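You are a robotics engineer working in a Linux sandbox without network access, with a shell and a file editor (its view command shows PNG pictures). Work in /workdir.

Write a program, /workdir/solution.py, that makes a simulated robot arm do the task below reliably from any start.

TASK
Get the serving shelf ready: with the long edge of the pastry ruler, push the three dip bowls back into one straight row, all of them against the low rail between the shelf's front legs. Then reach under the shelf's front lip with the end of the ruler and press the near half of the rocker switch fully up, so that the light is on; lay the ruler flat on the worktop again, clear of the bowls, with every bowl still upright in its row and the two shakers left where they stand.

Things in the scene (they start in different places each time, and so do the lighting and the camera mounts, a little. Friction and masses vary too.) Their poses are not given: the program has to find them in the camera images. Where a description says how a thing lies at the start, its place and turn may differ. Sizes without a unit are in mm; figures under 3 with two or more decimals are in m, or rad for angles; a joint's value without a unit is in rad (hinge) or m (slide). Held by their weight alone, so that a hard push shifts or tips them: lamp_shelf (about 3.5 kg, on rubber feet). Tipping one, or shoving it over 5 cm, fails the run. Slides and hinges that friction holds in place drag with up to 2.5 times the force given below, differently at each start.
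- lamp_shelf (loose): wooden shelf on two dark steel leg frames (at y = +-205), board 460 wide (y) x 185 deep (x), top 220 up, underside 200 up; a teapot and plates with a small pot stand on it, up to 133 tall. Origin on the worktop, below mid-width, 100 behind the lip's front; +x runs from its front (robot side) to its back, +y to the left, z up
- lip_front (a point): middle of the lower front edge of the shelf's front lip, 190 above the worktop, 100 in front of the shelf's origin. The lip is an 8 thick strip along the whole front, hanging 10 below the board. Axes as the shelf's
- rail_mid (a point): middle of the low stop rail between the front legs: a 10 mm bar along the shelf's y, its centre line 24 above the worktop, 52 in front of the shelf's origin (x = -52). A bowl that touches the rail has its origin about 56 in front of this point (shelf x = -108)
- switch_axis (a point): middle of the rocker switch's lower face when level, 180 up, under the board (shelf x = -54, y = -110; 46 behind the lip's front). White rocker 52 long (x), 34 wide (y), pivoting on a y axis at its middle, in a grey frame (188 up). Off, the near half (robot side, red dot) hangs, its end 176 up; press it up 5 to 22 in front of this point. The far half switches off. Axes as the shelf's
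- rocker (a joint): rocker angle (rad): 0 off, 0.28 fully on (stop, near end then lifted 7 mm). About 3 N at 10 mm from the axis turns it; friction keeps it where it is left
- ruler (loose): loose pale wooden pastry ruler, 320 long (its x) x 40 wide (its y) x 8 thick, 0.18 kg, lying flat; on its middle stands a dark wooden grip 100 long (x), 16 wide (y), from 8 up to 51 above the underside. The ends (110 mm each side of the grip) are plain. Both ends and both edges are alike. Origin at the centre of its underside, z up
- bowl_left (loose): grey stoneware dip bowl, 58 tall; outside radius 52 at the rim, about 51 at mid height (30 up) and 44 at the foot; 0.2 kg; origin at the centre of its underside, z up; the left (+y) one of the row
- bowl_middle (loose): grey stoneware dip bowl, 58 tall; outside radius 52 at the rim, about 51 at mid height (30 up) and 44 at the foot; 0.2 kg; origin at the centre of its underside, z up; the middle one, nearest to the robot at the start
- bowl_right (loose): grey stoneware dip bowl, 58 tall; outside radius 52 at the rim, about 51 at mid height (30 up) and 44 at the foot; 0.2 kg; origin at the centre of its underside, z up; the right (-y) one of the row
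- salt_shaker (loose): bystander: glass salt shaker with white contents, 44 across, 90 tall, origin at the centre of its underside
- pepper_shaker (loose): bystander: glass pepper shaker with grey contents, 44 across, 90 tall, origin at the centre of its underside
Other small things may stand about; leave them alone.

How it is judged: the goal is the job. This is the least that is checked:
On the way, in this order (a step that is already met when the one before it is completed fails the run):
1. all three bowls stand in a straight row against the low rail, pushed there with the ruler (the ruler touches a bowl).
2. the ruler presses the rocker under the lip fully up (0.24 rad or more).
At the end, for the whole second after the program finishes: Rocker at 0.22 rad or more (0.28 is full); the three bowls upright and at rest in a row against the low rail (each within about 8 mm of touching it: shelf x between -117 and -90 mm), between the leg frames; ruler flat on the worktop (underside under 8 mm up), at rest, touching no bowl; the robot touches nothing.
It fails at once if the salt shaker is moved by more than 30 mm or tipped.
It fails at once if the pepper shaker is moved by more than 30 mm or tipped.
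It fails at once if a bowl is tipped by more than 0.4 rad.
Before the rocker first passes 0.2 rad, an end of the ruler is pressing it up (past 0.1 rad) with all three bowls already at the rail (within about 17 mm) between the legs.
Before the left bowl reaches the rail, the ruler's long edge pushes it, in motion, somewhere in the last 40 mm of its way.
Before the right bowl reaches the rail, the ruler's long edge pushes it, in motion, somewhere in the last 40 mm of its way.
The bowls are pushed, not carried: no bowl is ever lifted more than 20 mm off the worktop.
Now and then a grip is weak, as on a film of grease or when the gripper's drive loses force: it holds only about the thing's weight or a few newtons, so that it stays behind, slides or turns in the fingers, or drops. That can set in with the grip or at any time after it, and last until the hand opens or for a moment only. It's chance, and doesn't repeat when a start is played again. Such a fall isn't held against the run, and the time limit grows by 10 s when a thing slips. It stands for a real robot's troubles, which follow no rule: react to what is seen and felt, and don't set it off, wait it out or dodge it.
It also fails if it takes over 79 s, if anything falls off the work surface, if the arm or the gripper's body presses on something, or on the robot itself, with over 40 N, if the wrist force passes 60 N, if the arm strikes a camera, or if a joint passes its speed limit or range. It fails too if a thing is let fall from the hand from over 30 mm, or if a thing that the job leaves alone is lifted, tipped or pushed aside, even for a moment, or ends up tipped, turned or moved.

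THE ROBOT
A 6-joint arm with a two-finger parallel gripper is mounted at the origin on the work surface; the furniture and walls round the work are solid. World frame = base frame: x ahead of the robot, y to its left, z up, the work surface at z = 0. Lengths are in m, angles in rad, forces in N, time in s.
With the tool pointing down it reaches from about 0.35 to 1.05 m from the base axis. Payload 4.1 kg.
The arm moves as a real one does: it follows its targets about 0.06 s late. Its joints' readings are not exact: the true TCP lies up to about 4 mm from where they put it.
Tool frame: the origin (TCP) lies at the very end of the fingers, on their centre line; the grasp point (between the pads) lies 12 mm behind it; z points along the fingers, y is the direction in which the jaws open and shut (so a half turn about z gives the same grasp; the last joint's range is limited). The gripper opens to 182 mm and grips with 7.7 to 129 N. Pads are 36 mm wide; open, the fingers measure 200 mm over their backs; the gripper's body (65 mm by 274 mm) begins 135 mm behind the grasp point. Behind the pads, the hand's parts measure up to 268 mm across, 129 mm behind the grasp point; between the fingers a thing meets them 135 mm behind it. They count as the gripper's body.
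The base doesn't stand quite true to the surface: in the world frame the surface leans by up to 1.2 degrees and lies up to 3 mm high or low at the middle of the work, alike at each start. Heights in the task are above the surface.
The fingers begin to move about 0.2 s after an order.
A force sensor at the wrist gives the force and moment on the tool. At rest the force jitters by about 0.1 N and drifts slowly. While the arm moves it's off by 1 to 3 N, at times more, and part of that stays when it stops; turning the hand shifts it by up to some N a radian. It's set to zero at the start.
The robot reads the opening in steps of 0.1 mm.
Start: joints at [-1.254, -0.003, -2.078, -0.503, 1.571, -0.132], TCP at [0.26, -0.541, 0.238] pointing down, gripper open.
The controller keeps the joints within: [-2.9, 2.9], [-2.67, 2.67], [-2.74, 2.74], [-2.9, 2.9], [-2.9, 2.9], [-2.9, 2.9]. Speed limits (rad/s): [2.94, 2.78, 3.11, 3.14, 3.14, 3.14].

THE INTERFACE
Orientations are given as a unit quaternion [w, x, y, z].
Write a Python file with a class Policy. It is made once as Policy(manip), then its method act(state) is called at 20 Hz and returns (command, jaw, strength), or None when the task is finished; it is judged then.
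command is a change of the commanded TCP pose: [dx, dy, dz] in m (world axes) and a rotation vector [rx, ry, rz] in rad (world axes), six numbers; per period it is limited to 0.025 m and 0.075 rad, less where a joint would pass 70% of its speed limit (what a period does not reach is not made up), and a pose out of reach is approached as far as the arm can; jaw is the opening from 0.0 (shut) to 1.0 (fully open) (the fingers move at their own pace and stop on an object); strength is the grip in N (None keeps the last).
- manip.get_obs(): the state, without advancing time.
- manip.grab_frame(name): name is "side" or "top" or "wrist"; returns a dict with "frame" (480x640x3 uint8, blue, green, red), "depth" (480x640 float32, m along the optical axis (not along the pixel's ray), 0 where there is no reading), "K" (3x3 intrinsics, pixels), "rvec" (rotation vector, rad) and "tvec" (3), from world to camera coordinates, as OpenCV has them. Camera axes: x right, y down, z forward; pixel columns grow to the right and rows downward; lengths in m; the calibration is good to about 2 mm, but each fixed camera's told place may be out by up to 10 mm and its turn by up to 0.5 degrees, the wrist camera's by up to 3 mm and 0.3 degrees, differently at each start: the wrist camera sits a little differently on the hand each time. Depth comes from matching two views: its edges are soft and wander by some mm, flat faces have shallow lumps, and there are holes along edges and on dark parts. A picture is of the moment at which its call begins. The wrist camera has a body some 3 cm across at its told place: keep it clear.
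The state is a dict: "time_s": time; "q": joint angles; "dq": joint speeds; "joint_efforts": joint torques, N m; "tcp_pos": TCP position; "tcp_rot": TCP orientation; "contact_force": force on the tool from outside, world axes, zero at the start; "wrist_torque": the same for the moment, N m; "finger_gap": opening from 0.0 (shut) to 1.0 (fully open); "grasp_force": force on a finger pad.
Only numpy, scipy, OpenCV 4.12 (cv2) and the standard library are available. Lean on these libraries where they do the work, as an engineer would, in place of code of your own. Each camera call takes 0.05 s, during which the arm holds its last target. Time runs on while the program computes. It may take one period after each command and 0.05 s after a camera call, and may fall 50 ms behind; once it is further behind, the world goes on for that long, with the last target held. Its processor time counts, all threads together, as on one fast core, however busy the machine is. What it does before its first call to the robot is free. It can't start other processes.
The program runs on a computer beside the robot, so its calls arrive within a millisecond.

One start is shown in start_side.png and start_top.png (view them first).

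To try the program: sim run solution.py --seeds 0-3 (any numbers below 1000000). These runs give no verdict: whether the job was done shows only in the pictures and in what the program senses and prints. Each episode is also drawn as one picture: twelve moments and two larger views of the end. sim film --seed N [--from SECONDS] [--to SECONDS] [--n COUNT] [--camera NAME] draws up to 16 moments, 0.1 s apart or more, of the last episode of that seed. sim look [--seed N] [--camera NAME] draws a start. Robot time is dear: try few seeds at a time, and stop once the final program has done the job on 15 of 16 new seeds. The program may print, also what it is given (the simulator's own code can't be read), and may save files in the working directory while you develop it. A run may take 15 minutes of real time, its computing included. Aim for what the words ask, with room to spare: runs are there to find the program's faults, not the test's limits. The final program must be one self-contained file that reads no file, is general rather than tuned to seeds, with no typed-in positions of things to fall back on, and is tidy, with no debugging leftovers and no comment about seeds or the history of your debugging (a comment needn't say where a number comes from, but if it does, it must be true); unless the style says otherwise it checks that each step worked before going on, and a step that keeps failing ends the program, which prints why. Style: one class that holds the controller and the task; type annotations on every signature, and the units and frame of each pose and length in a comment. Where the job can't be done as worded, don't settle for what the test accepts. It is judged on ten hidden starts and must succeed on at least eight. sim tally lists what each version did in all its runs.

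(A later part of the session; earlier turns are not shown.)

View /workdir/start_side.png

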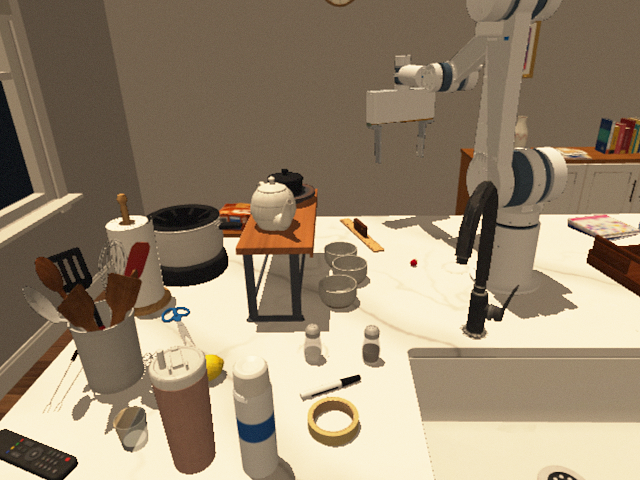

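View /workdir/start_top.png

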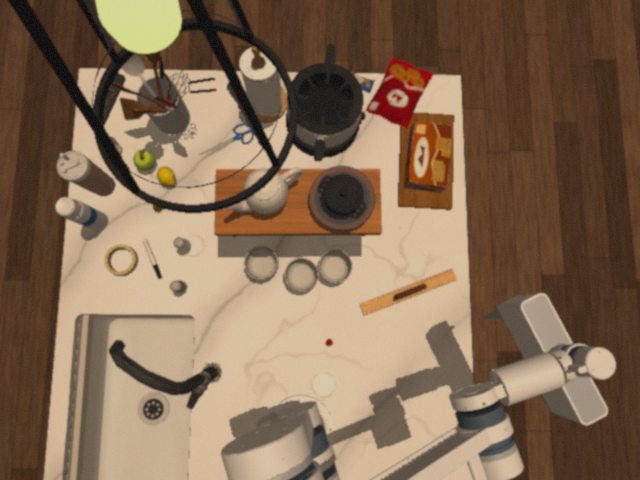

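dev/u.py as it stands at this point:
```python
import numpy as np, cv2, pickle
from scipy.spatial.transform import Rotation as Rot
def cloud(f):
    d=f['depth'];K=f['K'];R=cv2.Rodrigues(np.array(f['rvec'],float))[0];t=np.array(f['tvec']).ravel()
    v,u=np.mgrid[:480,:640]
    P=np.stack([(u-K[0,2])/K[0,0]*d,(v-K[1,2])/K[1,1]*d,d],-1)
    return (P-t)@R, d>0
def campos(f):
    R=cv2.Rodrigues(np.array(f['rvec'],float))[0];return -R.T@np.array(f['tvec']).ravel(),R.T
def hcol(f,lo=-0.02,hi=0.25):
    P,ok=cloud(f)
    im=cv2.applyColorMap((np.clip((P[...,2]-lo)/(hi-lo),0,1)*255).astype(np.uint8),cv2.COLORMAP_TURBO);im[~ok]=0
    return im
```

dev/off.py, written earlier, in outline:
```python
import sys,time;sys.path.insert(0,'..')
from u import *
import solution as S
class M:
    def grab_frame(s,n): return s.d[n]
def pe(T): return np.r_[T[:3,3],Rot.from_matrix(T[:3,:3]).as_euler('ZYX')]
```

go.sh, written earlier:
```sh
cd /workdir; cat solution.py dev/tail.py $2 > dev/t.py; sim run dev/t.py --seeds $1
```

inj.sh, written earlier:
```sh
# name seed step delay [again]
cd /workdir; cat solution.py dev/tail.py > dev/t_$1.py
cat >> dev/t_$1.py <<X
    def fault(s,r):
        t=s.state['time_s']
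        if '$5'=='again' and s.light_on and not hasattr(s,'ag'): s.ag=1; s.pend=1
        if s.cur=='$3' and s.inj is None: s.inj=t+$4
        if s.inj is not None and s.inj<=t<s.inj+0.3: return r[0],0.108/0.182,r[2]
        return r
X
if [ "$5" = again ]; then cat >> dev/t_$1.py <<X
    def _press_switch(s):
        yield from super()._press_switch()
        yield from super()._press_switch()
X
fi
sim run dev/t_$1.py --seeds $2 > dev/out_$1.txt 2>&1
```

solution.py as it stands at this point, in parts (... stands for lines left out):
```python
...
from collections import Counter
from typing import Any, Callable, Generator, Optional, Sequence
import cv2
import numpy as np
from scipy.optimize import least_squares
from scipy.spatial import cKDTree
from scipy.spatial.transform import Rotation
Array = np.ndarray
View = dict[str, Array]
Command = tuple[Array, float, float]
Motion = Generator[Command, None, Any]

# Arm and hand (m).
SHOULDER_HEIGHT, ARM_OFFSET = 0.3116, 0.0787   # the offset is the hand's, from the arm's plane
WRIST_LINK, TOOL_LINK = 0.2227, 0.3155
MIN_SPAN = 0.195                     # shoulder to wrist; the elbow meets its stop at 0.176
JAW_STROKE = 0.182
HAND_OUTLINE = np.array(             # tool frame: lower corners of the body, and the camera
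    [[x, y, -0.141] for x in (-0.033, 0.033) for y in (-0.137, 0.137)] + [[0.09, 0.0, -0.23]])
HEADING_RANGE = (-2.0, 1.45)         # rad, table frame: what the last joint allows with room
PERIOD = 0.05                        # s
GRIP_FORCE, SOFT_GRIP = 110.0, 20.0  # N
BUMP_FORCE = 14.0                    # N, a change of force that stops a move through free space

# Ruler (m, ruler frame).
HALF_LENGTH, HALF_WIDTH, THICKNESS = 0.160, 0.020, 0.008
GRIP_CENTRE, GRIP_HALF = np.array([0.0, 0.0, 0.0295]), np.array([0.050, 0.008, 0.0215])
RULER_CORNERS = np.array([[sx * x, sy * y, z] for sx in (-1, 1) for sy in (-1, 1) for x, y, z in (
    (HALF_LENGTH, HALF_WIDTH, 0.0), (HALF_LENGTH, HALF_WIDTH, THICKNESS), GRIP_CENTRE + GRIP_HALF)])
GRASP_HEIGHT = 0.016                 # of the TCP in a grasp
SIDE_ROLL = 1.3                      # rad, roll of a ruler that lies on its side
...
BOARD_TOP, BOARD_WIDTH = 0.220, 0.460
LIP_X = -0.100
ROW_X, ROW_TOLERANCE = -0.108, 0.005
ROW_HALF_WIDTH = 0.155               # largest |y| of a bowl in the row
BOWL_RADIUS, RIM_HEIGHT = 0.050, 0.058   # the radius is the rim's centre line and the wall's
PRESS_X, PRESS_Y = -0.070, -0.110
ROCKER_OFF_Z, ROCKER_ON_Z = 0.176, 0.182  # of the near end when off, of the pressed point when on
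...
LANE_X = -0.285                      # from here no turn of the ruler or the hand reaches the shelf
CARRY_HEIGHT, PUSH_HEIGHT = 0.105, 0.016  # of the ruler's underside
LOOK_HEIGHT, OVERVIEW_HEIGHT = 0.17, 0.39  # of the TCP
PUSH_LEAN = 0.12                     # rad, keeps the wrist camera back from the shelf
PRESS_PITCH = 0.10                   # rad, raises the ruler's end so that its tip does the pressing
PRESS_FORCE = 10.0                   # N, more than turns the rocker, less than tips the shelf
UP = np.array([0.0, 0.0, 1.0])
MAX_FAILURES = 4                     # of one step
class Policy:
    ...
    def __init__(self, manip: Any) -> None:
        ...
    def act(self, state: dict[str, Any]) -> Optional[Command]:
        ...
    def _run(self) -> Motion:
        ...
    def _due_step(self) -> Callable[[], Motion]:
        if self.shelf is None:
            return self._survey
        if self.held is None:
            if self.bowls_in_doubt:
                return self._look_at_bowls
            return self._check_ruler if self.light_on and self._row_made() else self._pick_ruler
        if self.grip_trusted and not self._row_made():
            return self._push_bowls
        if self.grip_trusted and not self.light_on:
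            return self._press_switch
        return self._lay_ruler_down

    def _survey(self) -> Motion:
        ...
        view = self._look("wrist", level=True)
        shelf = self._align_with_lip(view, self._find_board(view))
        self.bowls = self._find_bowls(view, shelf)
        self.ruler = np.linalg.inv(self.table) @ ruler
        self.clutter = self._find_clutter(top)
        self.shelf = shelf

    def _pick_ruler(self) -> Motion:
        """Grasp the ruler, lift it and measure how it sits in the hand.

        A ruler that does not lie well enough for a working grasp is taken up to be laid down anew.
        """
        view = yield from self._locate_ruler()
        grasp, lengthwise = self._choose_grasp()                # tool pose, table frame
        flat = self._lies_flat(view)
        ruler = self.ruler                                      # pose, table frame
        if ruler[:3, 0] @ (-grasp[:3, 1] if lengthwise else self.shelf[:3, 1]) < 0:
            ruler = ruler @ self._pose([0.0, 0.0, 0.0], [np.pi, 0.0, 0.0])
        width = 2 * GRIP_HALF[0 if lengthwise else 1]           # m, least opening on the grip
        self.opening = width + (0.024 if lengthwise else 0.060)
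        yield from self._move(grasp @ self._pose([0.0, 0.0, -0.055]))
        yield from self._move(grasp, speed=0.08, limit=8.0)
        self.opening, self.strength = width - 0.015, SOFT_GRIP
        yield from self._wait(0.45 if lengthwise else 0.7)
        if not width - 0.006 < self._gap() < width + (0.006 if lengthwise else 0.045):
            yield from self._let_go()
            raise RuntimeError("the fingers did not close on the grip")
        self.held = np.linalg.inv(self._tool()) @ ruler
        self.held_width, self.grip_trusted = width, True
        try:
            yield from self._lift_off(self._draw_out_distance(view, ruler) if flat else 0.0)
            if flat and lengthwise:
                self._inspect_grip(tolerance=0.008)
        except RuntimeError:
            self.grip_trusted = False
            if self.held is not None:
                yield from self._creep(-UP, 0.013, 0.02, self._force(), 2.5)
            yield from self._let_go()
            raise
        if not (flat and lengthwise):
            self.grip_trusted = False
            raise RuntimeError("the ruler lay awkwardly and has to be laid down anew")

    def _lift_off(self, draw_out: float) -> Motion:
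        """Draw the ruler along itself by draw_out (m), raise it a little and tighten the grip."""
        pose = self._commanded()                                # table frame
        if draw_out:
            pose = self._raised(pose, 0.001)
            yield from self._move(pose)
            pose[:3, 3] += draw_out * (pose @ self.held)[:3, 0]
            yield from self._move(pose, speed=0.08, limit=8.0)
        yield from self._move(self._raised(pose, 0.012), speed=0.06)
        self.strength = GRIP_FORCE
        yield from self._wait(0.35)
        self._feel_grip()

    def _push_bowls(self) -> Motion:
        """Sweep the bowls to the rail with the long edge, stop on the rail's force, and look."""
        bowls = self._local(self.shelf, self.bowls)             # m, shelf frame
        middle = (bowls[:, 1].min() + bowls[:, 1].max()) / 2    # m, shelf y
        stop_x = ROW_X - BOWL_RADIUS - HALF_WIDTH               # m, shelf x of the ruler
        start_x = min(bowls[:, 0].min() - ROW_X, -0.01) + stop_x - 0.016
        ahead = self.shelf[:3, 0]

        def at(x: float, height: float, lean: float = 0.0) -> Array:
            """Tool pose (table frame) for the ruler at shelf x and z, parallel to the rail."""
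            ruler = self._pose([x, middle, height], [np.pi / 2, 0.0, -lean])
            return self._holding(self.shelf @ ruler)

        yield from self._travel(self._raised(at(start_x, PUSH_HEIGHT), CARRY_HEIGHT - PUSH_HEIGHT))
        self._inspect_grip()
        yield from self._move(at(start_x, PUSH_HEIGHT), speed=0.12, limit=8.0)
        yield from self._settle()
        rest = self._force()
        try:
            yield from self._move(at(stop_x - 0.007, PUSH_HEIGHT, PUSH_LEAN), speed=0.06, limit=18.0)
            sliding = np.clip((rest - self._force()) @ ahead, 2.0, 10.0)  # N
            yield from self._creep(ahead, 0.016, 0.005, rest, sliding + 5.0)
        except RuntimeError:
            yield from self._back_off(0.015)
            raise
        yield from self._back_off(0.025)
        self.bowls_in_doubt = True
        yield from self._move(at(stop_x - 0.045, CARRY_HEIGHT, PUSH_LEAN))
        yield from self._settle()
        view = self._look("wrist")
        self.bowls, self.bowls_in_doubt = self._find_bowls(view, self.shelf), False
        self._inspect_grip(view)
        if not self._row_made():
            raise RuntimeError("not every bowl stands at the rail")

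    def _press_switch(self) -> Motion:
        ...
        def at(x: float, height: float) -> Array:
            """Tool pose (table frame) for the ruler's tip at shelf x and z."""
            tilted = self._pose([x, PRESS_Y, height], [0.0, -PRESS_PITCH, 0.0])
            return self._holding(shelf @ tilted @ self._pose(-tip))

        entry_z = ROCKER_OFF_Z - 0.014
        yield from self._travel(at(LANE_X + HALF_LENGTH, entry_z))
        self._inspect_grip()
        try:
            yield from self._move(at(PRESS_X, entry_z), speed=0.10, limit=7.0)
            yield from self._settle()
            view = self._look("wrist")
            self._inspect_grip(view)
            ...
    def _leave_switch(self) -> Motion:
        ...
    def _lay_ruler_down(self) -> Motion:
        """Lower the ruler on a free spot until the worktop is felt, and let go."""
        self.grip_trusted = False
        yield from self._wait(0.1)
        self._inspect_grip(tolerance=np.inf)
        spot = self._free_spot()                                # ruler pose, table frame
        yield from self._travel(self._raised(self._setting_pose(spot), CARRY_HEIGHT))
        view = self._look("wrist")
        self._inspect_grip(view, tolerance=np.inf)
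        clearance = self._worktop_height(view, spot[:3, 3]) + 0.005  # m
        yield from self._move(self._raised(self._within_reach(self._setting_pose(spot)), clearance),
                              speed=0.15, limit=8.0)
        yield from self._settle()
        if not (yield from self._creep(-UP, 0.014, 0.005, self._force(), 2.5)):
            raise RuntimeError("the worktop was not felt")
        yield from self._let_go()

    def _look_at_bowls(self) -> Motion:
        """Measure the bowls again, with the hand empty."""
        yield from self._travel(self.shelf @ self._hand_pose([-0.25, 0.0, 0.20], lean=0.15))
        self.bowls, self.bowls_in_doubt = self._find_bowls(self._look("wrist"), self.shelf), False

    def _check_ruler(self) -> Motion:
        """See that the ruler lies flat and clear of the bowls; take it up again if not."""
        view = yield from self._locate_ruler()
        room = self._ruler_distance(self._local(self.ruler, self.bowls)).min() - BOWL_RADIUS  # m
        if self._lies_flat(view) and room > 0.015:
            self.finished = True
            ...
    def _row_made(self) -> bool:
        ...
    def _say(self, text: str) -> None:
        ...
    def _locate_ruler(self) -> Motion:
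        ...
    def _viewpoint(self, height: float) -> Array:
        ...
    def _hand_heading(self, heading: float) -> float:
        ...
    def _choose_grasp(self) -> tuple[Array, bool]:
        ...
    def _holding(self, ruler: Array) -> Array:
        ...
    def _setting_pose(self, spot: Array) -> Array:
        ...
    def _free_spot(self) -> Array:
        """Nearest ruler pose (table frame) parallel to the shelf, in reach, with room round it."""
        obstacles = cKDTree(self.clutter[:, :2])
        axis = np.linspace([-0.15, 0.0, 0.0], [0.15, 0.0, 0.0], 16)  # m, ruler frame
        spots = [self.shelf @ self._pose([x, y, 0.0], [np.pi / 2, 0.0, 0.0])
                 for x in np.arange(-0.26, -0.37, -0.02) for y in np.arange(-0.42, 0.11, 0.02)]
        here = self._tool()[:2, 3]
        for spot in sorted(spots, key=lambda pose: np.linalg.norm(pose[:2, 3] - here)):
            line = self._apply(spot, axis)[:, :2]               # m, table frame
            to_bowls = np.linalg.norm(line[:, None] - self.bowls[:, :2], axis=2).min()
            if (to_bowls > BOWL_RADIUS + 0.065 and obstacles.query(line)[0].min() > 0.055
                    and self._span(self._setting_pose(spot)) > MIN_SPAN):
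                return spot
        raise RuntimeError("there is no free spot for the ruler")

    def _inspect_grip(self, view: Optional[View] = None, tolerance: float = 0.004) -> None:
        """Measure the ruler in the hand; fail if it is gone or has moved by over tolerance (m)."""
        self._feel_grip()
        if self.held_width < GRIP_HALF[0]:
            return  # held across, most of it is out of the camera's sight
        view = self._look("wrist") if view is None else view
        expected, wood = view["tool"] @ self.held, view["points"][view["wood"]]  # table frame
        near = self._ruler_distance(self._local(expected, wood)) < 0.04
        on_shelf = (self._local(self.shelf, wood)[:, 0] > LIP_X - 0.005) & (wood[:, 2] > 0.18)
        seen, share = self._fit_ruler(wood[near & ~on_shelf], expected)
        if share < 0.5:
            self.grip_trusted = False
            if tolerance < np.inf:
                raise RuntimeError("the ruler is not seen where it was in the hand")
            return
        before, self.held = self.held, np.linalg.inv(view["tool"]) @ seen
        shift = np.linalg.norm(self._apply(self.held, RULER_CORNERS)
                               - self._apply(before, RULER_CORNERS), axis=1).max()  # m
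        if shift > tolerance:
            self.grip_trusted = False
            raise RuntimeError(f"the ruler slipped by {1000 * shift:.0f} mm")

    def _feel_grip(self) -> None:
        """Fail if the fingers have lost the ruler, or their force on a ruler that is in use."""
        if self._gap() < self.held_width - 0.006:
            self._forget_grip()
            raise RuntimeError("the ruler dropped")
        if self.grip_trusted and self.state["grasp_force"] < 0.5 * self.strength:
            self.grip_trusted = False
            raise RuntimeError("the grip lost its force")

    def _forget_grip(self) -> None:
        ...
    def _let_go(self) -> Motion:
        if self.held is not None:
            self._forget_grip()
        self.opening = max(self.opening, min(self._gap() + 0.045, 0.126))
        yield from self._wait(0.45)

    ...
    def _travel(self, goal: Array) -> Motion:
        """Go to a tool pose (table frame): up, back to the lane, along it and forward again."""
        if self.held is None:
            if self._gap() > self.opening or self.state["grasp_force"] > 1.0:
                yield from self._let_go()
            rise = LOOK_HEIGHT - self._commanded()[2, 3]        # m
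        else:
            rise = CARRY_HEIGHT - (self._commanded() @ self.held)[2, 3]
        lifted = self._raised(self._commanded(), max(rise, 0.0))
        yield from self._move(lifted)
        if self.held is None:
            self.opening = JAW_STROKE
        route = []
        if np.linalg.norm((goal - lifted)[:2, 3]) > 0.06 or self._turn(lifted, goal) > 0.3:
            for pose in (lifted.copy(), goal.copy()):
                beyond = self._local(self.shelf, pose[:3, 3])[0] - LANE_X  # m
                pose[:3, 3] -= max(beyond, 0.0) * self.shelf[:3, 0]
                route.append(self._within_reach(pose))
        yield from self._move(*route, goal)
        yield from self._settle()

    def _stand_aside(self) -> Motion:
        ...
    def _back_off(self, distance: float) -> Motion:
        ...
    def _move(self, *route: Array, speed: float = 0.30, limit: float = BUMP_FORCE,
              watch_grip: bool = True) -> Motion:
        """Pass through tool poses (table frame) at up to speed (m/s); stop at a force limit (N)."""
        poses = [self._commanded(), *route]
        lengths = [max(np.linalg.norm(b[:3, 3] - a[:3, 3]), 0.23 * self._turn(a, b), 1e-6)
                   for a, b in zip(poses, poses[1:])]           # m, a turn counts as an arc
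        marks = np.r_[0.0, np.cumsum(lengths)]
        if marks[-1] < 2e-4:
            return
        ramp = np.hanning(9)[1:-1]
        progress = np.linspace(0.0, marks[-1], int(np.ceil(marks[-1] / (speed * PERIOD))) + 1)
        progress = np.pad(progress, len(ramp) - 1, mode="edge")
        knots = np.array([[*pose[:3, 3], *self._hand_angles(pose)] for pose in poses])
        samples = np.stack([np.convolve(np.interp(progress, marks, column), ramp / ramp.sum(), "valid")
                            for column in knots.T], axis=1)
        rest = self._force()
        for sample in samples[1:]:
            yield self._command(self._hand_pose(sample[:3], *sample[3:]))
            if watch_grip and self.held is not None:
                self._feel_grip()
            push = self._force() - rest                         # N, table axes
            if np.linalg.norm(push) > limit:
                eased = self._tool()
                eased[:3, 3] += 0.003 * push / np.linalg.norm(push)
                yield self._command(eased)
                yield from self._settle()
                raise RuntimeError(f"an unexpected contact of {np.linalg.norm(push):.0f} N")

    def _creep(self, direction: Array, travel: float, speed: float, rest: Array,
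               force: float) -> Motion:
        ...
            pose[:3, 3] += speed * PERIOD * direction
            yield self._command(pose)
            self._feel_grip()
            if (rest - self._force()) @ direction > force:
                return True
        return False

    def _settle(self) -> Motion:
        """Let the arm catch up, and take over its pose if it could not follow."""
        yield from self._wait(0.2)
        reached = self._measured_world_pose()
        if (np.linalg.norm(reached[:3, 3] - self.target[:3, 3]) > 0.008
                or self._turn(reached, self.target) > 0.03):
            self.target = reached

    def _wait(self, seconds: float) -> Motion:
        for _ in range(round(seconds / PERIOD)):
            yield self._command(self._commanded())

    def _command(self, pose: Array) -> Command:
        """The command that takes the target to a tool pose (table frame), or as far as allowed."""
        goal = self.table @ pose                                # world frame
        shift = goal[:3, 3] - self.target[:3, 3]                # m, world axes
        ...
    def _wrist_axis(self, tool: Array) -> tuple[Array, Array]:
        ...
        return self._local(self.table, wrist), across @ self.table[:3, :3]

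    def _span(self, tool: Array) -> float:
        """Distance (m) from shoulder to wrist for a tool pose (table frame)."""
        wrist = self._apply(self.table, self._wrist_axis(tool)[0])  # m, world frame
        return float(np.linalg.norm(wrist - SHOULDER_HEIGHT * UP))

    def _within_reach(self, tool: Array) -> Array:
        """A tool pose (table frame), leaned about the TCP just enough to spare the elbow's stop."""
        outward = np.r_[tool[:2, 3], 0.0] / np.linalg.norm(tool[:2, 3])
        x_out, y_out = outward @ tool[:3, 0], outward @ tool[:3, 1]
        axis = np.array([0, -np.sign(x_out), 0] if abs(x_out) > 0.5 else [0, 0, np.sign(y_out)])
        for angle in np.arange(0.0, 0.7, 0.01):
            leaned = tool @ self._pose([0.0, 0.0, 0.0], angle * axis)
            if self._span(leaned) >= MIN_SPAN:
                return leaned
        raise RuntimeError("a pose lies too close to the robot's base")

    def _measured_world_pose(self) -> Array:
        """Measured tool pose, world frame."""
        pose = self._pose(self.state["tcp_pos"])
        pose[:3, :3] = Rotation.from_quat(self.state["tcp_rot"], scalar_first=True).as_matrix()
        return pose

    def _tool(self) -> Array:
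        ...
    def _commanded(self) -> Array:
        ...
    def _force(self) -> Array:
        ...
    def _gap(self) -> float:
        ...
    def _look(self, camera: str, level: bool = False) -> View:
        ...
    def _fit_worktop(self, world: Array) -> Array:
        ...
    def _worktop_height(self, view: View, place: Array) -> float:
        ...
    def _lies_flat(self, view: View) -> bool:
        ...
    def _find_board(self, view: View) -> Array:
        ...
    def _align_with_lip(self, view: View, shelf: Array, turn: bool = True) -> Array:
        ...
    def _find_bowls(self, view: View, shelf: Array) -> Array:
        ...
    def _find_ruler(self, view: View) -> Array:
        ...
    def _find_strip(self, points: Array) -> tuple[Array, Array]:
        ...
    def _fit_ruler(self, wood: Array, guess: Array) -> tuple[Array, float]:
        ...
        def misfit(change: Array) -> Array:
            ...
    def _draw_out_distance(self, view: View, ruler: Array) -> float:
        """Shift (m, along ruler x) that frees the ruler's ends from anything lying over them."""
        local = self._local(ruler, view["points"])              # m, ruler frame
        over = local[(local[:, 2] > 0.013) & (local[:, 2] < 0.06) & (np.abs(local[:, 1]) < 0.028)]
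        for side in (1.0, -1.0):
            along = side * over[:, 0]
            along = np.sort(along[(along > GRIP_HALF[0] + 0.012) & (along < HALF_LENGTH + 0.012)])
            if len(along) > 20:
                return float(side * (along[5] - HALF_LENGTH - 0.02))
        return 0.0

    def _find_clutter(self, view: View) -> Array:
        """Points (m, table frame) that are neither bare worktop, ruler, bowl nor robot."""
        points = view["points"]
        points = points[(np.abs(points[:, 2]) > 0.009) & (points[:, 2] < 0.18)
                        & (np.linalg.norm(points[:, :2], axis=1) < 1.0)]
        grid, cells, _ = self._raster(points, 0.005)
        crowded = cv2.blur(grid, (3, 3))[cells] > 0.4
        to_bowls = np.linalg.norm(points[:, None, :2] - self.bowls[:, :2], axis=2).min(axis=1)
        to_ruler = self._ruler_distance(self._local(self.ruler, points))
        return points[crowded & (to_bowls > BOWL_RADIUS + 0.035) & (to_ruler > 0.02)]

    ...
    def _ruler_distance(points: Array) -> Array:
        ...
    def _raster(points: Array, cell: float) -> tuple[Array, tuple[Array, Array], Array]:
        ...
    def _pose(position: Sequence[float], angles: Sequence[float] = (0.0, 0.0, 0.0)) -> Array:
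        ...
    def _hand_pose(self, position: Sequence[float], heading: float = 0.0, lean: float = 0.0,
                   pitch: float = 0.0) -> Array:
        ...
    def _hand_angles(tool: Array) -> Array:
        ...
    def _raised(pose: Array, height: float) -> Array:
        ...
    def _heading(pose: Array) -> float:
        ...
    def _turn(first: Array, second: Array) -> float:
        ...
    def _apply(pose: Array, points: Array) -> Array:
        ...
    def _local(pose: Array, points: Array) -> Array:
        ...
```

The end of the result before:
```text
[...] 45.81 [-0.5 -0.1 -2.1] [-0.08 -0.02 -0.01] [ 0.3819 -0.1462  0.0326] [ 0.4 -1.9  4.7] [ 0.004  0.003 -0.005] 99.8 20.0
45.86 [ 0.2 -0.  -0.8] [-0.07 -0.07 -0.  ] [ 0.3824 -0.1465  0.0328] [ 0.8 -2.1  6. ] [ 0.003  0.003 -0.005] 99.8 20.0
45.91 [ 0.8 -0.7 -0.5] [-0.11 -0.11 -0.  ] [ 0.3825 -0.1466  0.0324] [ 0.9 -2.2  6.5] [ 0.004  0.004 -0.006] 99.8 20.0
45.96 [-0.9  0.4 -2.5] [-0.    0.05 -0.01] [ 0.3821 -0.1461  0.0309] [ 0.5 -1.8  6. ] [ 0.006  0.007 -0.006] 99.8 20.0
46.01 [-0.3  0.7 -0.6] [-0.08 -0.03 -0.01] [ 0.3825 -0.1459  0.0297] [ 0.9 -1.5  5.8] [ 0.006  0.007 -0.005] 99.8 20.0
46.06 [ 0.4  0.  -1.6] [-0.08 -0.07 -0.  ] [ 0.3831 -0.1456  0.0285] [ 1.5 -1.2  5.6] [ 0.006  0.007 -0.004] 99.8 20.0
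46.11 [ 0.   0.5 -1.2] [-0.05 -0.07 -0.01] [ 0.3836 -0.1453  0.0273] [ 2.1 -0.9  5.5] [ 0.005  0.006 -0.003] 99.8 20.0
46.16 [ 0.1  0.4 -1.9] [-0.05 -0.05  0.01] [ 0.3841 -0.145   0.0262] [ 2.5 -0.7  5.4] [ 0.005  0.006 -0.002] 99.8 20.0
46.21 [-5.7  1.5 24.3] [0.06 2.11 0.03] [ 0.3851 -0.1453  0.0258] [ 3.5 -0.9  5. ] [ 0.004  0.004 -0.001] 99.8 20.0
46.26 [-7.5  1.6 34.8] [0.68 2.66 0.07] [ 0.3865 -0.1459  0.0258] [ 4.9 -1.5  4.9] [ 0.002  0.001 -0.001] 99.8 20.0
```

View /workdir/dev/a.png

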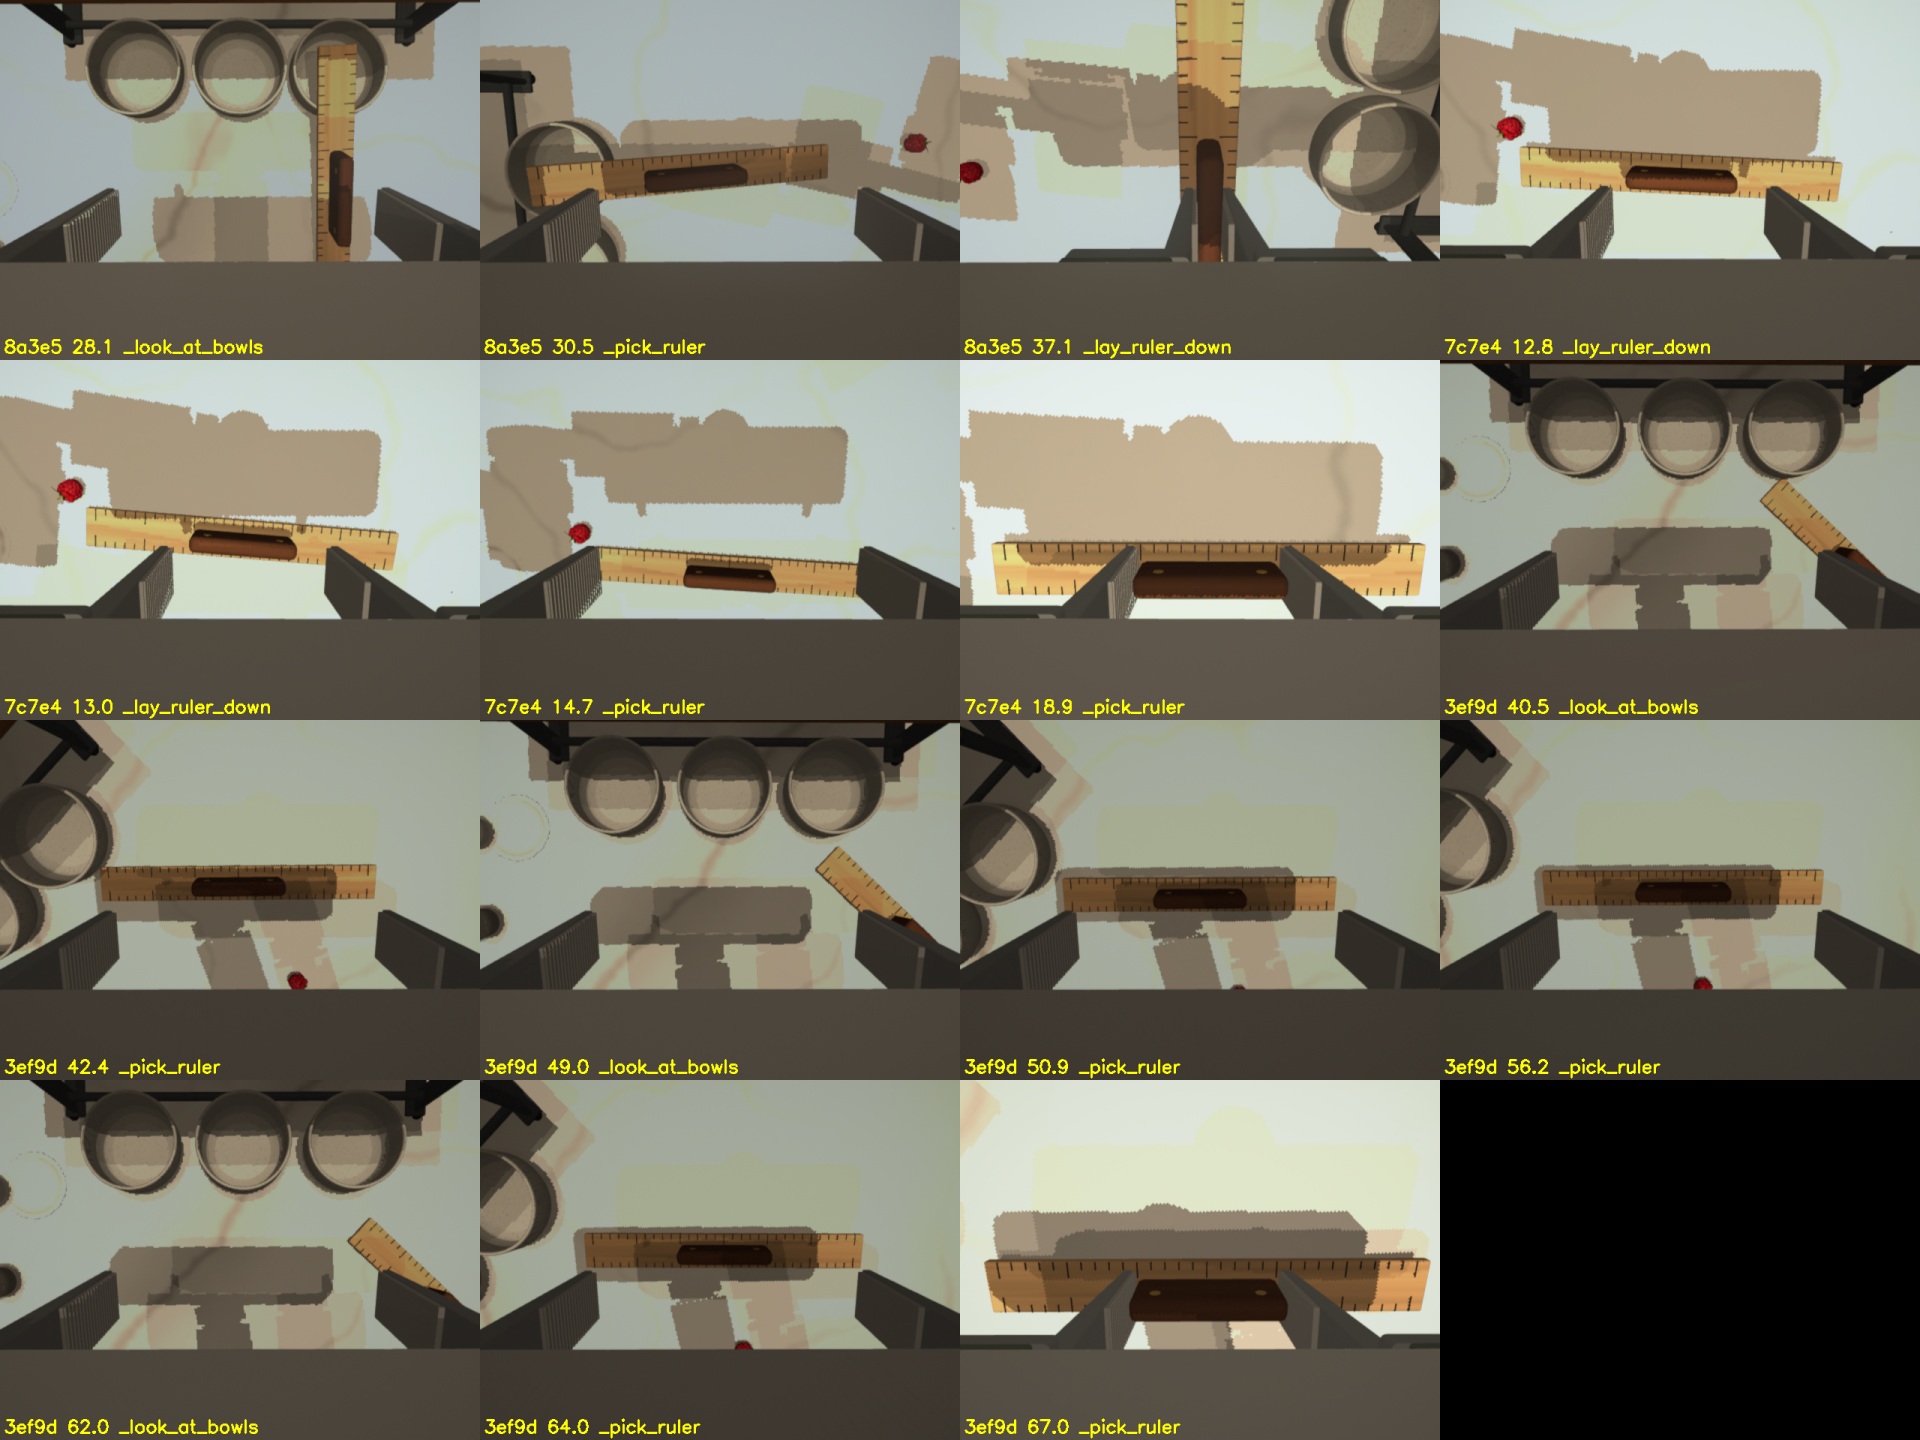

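```bash
cd /workdir; (cd dev; python3 - <<'E'
from u import *
L,F=pickle.load(open('log/3ef9d.pkl','rb'))
for st,cur,tg in L:
    if st['q'][2]<-2.715 and round(st['time_s']*20)%2==0: print(round(st['time_s'],2),cur,st['q'].round(2),st['tcp_pos'].round(3),tg[:3,3].round(3))
E
)
python3 - <<'E'
s=open('solution.py').read()
def rep(a,b,n=1):
    global s
    assert s.count(a)>=1,a
    s=s.replace(a,b)
rep('''MIN_SPAN = 0.195                     # shoulder to wrist; the elbow meets its stop at 0.176
''','''MIN_SPAN, PATH_SPAN = 0.195, 0.184   # shoulder to wrist, at rest and on the way; the stop is 0.176
''')
rep("110.0, 20.0","110.0, 16.0")
rep('''            yield self._command(self._hand_pose(sample[:3], *sample[3:]))
''','''            yield self._command(self._within_reach(self._hand_pose(sample[:3], *sample[3:]), True))
''')
a=s.index("    def _within_reach");b=s.index("    def _measured_world_pose")
s=s[:a]+'''    def _within_reach(self, tool: Array, passing: bool = False) -> Array:
        """A tool pose (table frame), leaned about the TCP just enough to spare the elbow's stop.

        A pose that is only passed leans in the arm's plane, any other about an axis of the tool.
        """
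        axis = self._wrist_axis(tool)[1] @ tool[:3, :3]         # direction, tool frame
        if not passing:
            axis = np.sign(axis) * ([0, 1, 0] if abs(axis[1]) > 0.5 else [1, 0, 0])
        leaned = tool.copy()
        for angle in np.arange(0.0, 0.7, 0.005):
            leaned[:3, :3] = tool[:3, :3] @ Rotation.from_rotvec(angle * axis).as_matrix()
            if self._span(leaned) >= (PATH_SPAN if passing else MIN_SPAN):
                return leaned
        raise RuntimeError("a pose lies too close to the robot's base")

'''+s[b:]
a=s.index("    def _settle");b=s.index("    def _wait")
s=s[:a]+'''    def _settle(self) -> Motion:
        """Let the arm catch up, and take over its pose if it cannot."""
        for _ in range(3):
            yield from self._wait(0.2)
            reached = self._measured_world_pose()
            if (np.linalg.norm(reached[:3, 3] - self.target[:3, 3]) < 0.003
                    and self._turn(reached, self.target) < 0.012):
                return
        self.target = reached

'''+s[b:]
rep('''            if self.held is not None:
                yield from self._creep(-UP, 0.013, 0.02, self._force(), 2.5)
''','''            if self.held is not None:
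                yield from self._touch_down()
''')
rep('''        if not (yield from self._creep(-UP, 0.014, 0.005, self._force(), 2.5)):
''','''        if not (yield from self._touch_down()):
''')
rep('''    def _look_at_bowls(''','''    def _touch_down(self) -> Motion:
        """Lower the ruler the last few mm; returns whether the worktop was felt."""
        return (yield from self._creep(-UP, 0.014, 0.005, self._force(), 2.5))

    def _look_at_bowls(''')
rep('''        view = self._look("wrist")
        self._inspect_grip(view, tolerance=np.inf)
''','''        self.strength = SOFT_GRIP  # the ruler yields in the fingers if it lands early
        view = self._look("wrist")
        self._inspect_grip(view, tolerance=np.inf)
''')
rep("self._raised(pose, 0.001)","self._raised(pose, 0.002)")
rep('< 0.5 * self.strength','< 0.7 * self.strength')
a=s.index("        over = local[(local[:, 2] > 0.013)");b=s.index("    def _find_clutter")
s=s[:a]+'''        over = local[(local[:, 2] > THICKNESS + 0.005) & (local[:, 2] < 0.045)
                     & (np.abs(local[:, 1]) < HALF_WIDTH + 0.002)]
        edges = np.arange(GRIP_HALF[0] + 0.012, HALF_LENGTH + 0.005, 0.01)  # m, of slices of an end
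        for side in (1.0, -1.0):
            covered = edges[:-1][np.histogram(side * over[:, 0], edges)[0] > 25]
            if len(covered):
                return float(side * (covered[0] - HALF_LENGTH - 0.02))
        return 0.0

'''+s[b:]
rep('''        before, self.held = self.held, np.linalg.inv(view["tool"]) @ seen
''','''        before, self.held = self.held, np.linalg.inv(view["tool"]) @ seen
        if np.linalg.norm(self._apply(self.held, GRIP_CENTRE)) > 0.035:
            self._forget_grip()
            raise RuntimeError("the ruler is no longer between the pads")
''')
a=s.index("        here = self._tool()[:2, 3]");b=s.index("    def _inspect_grip")
s=s[:a]+'''        here = self._tool()[:2, 3]                              # m, table frame
        second_best = None
        for spot in sorted(spots, key=lambda pose: np.linalg.norm(pose[:2, 3] - here)):
            line = self._apply(spot, axis)[:, :2]               # m, table frame
            to_bowls = np.linalg.norm(line[:, None] - self.bowls[:, :2], axis=2).min()
            if to_bowls < BOWL_RADIUS + 0.065 or obstacles.query(line)[0].min() < 0.055:
                continue
            if self._span(self._setting_pose(spot)) > MIN_SPAN:
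                return spot
            second_best = spot  # the hand must lean there, least so at the farthest
        if second_best is None:
            raise RuntimeError("there is no free spot for the ruler")
        return second_best

'''+s[b:]
rep('''            if self._gap() > self.opening or self.state["grasp_force"] > 1.0:
''','''            if self.opening < self.held_width:
''')
open('solution.py','w').write(s)
E
cd dev; python3 off.py | sed -n 19,23p; cat > o6.py <<'E'
from off import *
import glob
for n in glob.glob('log/*.pkl'):
    L,F=pickle.load(open(n,'rb'));o=[]
    for f in F:
        if f['step'] in('_pick_ruler','_check_ruler') and f['held'] is None:
            m.d={'wrist':f['f']};p.state=f['st'];p.table=f['table'];v=p._look('wrist');o.append(round(p._draw_out_distance(v,p._find_ruler(v)),3))
    print(n,o)
E
python3 o6.py
```

```text
23.41 _lay_ruler_down [-0.05 -0.32 -2.72 -0.95  1.56 -0.01] [0.408 0.053 0.134] [0.401 0.015 0.127]
23.51 _lay_ruler_down [-0.14 -0.33 -2.73 -0.95  1.57 -0.09] [0.407 0.021 0.134] [ 0.399 -0.014  0.127]
23.61 _lay_ruler_down [-0.22 -0.34 -2.73 -0.94  1.58 -0.17] [ 0.407 -0.009  0.135] [ 0.398 -0.044  0.127]
23.71 _lay_ruler_down [-0.3  -0.34 -2.73 -0.94  1.59 -0.25] [ 0.406 -0.039  0.136] [ 0.396 -0.074  0.128]
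23.81 _lay_ruler_down [-0.38 -0.34 -2.73 -0.94  1.6  -0.33] [ 0.403 -0.069  0.136] [ 0.394 -0.104  0.128]
23.91 _lay_ruler_down [-0.46 -0.33 -2.73 -0.96  1.61 -0.41] [ 0.4   -0.098  0.135] [ 0.392 -0.133  0.128]
24.01 _lay_ruler_down [-0.54 -0.31 -2.73 -0.97  1.62 -0.48] [ 0.395 -0.126  0.132] [ 0.39  -0.163  0.128]
24.11 _lay_ruler_down [-0.61 -0.28 -2.72 -0.98  1.63 -0.56] [ 0.393 -0.155  0.132] [ 0.39  -0.192  0.128]
54.01 _pick_ruler [-0.62  0.14 -2.72 -1.24  1.59  0.19] [ 0.365 -0.159  0.02 ] [ 0.365 -0.158  0.023]
54.11 _pick_ruler [-0.63  0.13 -2.72 -1.23  1.59  0.18] [ 0.361 -0.159  0.02 ] [ 0.365 -0.158  0.023]
54.21 _pick_ruler [-0.63  0.13 -2.72 -1.22  1.59  0.19] [ 0.36  -0.158  0.02 ] [ 0.365 -0.158  0.023]
54.31 _pick_ruler [-0.63  0.13 -2.72 -1.22  1.59  0.19] [ 0.36  -0.157  0.02 ] [ 0.365 -0.158  0.021]
54.41 _pick_ruler [-0.62  0.13 -2.72 -1.22  1.59  0.19] [ 0.361 -0.157  0.02 ] [ 0.365 -0.158  0.021]
54.51 _pick_ruler [-0.62  0.13 -2.72 -1.23  1.59  0.19] [ 0.362 -0.157  0.019] [ 0.365 -0.158  0.021]
54.61 _pick_ruler [-0.62  0.13 -2.72 -1.23  1.59  0.19] [ 0.362 -0.156  0.019] [ 0.365 -0.158  0.021]
54.71 _pick_ruler [-0.62  0.13 -2.72 -1.23  1.59  0.19] [ 0.362 -0.156  0.019] [ 0.365 -0.158  0.021]
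54.81 _pick_ruler [-0.62  0.14 -2.72 -1.23  1.59  0.19] [ 0.362 -0.155  0.018] [ 0.365 -0.158  0.022]
54.91 _pick_ruler [-0.62  0.14 -2.72 -1.23  1.59  0.19] [ 0.363 -0.154  0.018] [ 0.365 -0.158  0.029]
r8 [ 0.0031  0.0008  0.0227 -1.5523 -0.0138 -2.9477] 0.02841639518737793 0.23432422209254863 0.234318309607703
[0.4    0.     0.03   0.     0.07   3.1416]
[ 0.4     0.      0.03    1.57    0.     -3.0716]
[ 0.4     0.      0.03   -1.57    0.      3.0716]
[ 0.5986 -0.3891  0.0004  0.4448 -0.0038 -0.0082] -0.07800000000000003
log/8a3e5.pkl [0.058, 0.0, 0.0, 0.0]
log/e0f2d.pkl [0.0, 0.0]
log/bd079.pkl [0.0]
log/17a53.pkl [0.0, 0.0, 0.0]
log/6a4fd.pkl [-0.078]
log/45577.pkl [0.078, 0.0, 0.0, 0.0, 0.0, 0.0]
log/d9f98.pkl [0.048, 0.0]
log/3ef9d.pkl [0.078, 0.0, 0.0, 0.0, 0.0, 0.0, 0.0]
log/cf116.pkl [-0.078, 0.0]
log/443ca.pkl [0.0, 0.0]
log/7c7e4.pkl [0.028, 0.0, 0.0]
```

```bash
cd /workdir; cat > dev/side.py <<'E'
    def _push_bowls(s):
        if not hasattr(s,'sd'):
            s.sd=1
            h=HEAD
            T=s._hand_pose([0.47,-0.33,0.14],h)
            yield from s._travel(T)
            T=s._hand_pose([0.47,-0.33,0.1],h,1.05)
            yield from s._move(T)
            T=s._raised(T,0.006-s._apply(T@s.held,RULER_CORNERS)[:,2].min())
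            yield from s._move(T,speed=.1)
            yield from s._let_go()
            yield from s._move(s._raised(T,0.14))
            yield from s._move(s._hand_pose([0.47,-0.33,0.17],H2))
            return
        yield from super()._push_bowls()
E
sed 's/HEAD/0.7/; s/H2/0.7/' dev/side.py > dev/s1.py; sed 's/HEAD/-1.9/; s/H2/1.2/' dev/side.py > dev/s2.py
bash dev/go.sh 8 dev/s1.py; bash dev/go.sh 3 dev/s2.py;  bash dev/inj.sh a 9 _press_switch 3.3; bash dev/inj.sh b 10 _lay_ruler_down 0.8; cat dev/out_[ab].txt
```

```text
seed 8: ran (54.4 s, 0.3 s of it while the program computed)
  peaks (forces smoothed over 0.04 s; joint_speed as a share of its limit): {'wrist_N': 13.51, 'joint_speed': 0.61}
  printed:
    0.0 _survey 
    3.4 _pick_ruler ('shelf', array([0.6417, 0.2325, 0.0701]), 'bowls', array([-0.169, -0.125, -0.144,  0.117, -0.212, -0.   ]), 'ruler', array([ 0.4587, -0.3017,  2.1643]))
    9.5 _push_bowls [ 0.0004 -0.0001  0.0163 -1.5728 -0.001   3.1413]
    15.6 _pick_ruler ('shelf', array([0.6417, 0.2325, 0.0701]), 'bowls', array([-0.169, -0.125, -0.144,  0.117, -0.212, -0.   ]), 'ruler', array([ 0.4798, -0.3219,  2.2678]))
     19.3 s  pick ruler: the ruler lay awkwardly and has to be laid down anew
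    19.3 _lay_ruler_down [ 0.0346  0.0002 -0.0032 -1.5737 -0.0017  1.5804]
       creep True mm 0.3 0.0 -0.1 3.0
    23.4 _pick_ruler ('shelf', array([0.6417, 0.2325, 0.0701]), 'bowls', array([-0.169, -0.125, -0.144,  0.117, -0.212, -0.   ]), 'ruler', array([ 0.4414, -0.2033,  1.6404]))
    28.3 _push_bowls [-0.0002  0.0001  0.0171 -1.5714 -0.0004 -3.138 ]
       creep True mm 6.1 0.0 0.1 1.0 0.1 0.3 0.4 -0.1 0.2 -0.5 -0.2 0.1 0.6 2.2 3.9 5.8
    37.6 _press_switch [-0.1082 -0.1231 -0.1086  0.1181 -0.1083 -0.0014]
       lip shift 0.0013
       creep True mm 8.9 -0.2 -0.2 0.0 0.3 -0.3 -0.1 -0.2 -0.2 -0.2 0.2 -0.1 1.1 2.4 2.9 3.1 3.9 4.7 5.0 4.8 4.4 4.9 4.2 4.6 5.5 7.4 8.8 10.6
       tip [-0.0692 -0.1107  0.183 ] wh -0.0004
    46.1 _lay_ruler_down [-0.0002  0.0001  0.0171 -1.5703 -0.0006 -3.1375]
       creep True mm 6.6 0.0 -0.0 0.2 0.3 0.3 0.9 0.7 0.5 0.7 0.3 1.0 0.6 0.5 0.3 3.4
    51.6 _check_ruler 
     53.0 s  done: bowls in a row, switch pressed on, ruler laid down
    /workdir/dev/log/9f3c4.pkl min q3 -2.693 max q6 2.23
    bowls [-0.1082 -0.1231 -0.1086  0.1181 -0.1083 -0.0014] ruler [-0.2594 -0.3601  0.0005  1.571   0.004  -0.0043]
seed 8 drawn, picture: /workdir/pics/film_20_8.png
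1 run
seed 3: stopped at 24.31 s: the force at the wrist passed 60 N (24.31 s, 0.3 s of it while the program computed)
  peaks (forces smoothed over 0.04 s; joint_speed as a share of its limit): {'wrist_N': 67.23, 'joint_speed': 0.7}
  printed:
    0.0 _survey 
    3.1 _pick_ruler ('shelf', array([0.723 , 0.1098, 0.0222]), 'bowls', array([-0.172,  0.119, -0.16 , -0.117, -0.2  , -0.006]), 'ruler', array([ 0.3609, -0.276 ,  2.3694]))
    8.3 _push_bowls [ 0.      0.0006  0.0179 -1.5702  0.0005 -3.1393]
    17.8 _pick_ruler ('shelf', array([0.723 , 0.1098, 0.0222]), 'bowls', array([-0.172,  0.119, -0.16 , -0.117, -0.2  , -0.006]), 'ruler', array([ 0.4643, -0.3441, -0.3277]))
     21.4 s  pick ruler: the fingers did not close on the grip
    21.4 _pick_ruler ('shelf', array([0.723 , 0.1098, 0.0222]), 'bowls', array([-0.172,  0.119, -0.16 , -0.117, -0.2  , -0.006]), 'ruler', array([ 0.4711, -0.3167,  2.8114]))
seed 3 drawn, picture: /workdir/pics/film_21_3.png
1 run
seed 9: ran (63.12 s, 0.32 s of it while the program computed)
  peaks (forces smoothed over 0.04 s; joint_speed as a share of its limit): {'wrist_N': 13.25, 'joint_speed': 0.49}
  printed:
    0.0 _survey 
    2.8 _pick_ruler ('shelf', array([ 0.6745, -0.0388,  0.0686]), 'bowls', array([-0.176, -0.114, -0.151,  0.127, -0.215, -0.003]), 'ruler', array([ 0.525 , -0.4475,  0.1234]))
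    8.8 _push_bowls [-0.0012  0.0021  0.0154 -1.5779  0.0013  3.1317]
       creep True mm 2.4 -0.2 -0.4 -0.4 3.2 6.1
    17.3 _press_switch [-0.111  -0.1152 -0.1105  0.1277 -0.1107 -0.0012]
       lip shift -0.0035
       tip [-0.0703 -0.1093  0.1684] wh -0.0
     22.8 s  press switch: the grip lost its force
    22.8 _lay_ruler_down [-0.0011  0.0015  0.0154 -1.5773  0.0011  3.138 ]
     22.9 s  lay ruler down: the ruler dropped
    22.9 _look_at_bowls 
    25.6 _pick_ruler ('shelf', array([ 0.6745, -0.0388,  0.0686]), 'bowls', array([-0.11 ,  0.128, -0.111, -0.001, -0.112, -0.116]), 'ruler', array([ 0.3968, -0.1622,  0.0648]))
     31.8 s  pick ruler: the ruler lay awkwardly and has to be laid down anew
    31.8 _lay_ruler_down [ 0.0066 -0.0003  0.0159 -3.1414 -0.2354 -3.135 ]
       creep True mm 5.6 -0.0 -0.1 -0.2 -0.0 0.1 -0.1 0.1 0.1 0.3 -0.0 -0.2 3.4
    37.2 _look_at_bowls 
    40.2 _pick_ruler ('shelf', array([ 0.6745, -0.0388,  0.0686]), 'bowls', array([-0.111, -0.001, -0.112, -0.116, -0.11 ,  0.128]), 'ruler', array([ 0.4223, -0.1566,  1.6395]))
    44.4 _press_switch [-0.1107 -0.0013 -0.1118 -0.1159 -0.1103  0.1283]
       lip shift -0.0035
       creep True mm 9.3 0.0 -0.5 -0.1 0.2 -0.3 0.2 -0.3 -0.2 0.0 -0.1 -0.0 -0.1 0.0 0.7 1.4 1.7 2.3 2.3 2.1 2.3 2.7 2.3 2.3 2.5 3.7 5.2 6.5 8.4 10.4
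       tip [-0.0742 -0.1101  0.1834] wh -0.0
    53.5 _lay_ruler_down [-0.0013  0.0021  0.0173 -1.5694 -0.0003  3.141 ]
       creep True mm 5.9 0.2 0.8 0.3 0.3 0.4 0.8 0.2 -0.0 0.2 0.4 0.5 -0.1 5.4
    58.6 _look_at_bowls 
    60.6 _check_ruler 
     61.7 s  done: bowls in a row, switch pressed on, ruler laid down
    /workdir/dev/log/0a881.pkl min q3 -2.695 max q6 0.95
    bowls [-0.1107 -0.0013 -0.1103  0.1281 -0.1119 -0.1159] ruler [-0.28   -0.1001  0.0006  1.5749  0.0008 -0.0086]
seed 9 drawn, picture: /workdir/pics/film_22_9.png
1 run
seed 10: ran (43.14 s, 0.24 s of it while the program computed)
  peaks (forces smoothed over 0.04 s; joint_speed as a share of its limit): {'wrist_N': 13.06, 'joint_speed': 0.51}
  printed:
    0.0 _survey 
    2.7 _pick_ruler ('shelf', array([ 0.6964, -0.0396, -0.0795]), 'bowls', array([-0.156, -0.115, -0.157,  0.112, -0.206,  0.009]), 'ruler', array([ 0.4198, -0.3065,  2.4228]))
    8.0 _push_bowls [-0.0007 -0.0013  0.0159 -1.5664 -0.0025 -3.1411]
       creep True mm 3.7 0.3 0.2 0.6 0.5 1.4 3.5 6.7
    16.0 _press_switch [-0.1096 -0.1145 -0.1097  0.0081 -0.1098  0.1112]
       lip shift 0.0018
       creep True mm 9.2 0.0 -0.2 0.0 -0.0 -0.5 -0.4 -0.1 -0.1 0.2 -0.1 -0.1 -0.1 1.2 1.6 2.2 2.4 3.1 3.0 2.8 3.4 2.9 3.1 2.8 3.0 4.9 6.5 8.0 10.0
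       tip [-0.0686 -0.1099  0.1832] wh 0.0016
    24.5 _lay_ruler_down [-0.0008 -0.0012  0.0159 -1.5693 -0.0027 -3.1373]
     25.9 s  lay ruler down: the ruler dropped
    25.9 _look_at_bowls 
    28.1 _check_ruler 
     33.2 s  check ruler: the ruler did not lie flat and clear of the bowls
    33.2 _lay_ruler_down [-0.001  -0.0014  0.0179 -1.5706  0.0002 -3.1398]
       creep True mm 6.6 0.5 0.5 0.3 0.7 0.5 0.1 0.4 0.4 0.5 0.3 0.6 0.4 0.3 7.8
    38.3 _look_at_bowls 
    40.4 _check_ruler 
     41.7 s  done: bowls in a row, switch pressed on, ruler laid down
    /workdir/dev/log/389de.pkl min q3 -2.694 max q6 1.65
    bowls [-0.1102  0.112  -0.1097 -0.1139 -0.1099  0.0086] ruler [-0.2791 -0.1206  0.0008  1.5766  0.0003 -0.0012]
seed 10 drawn, picture: /workdir/pics/film_23_10.png
1 run
```

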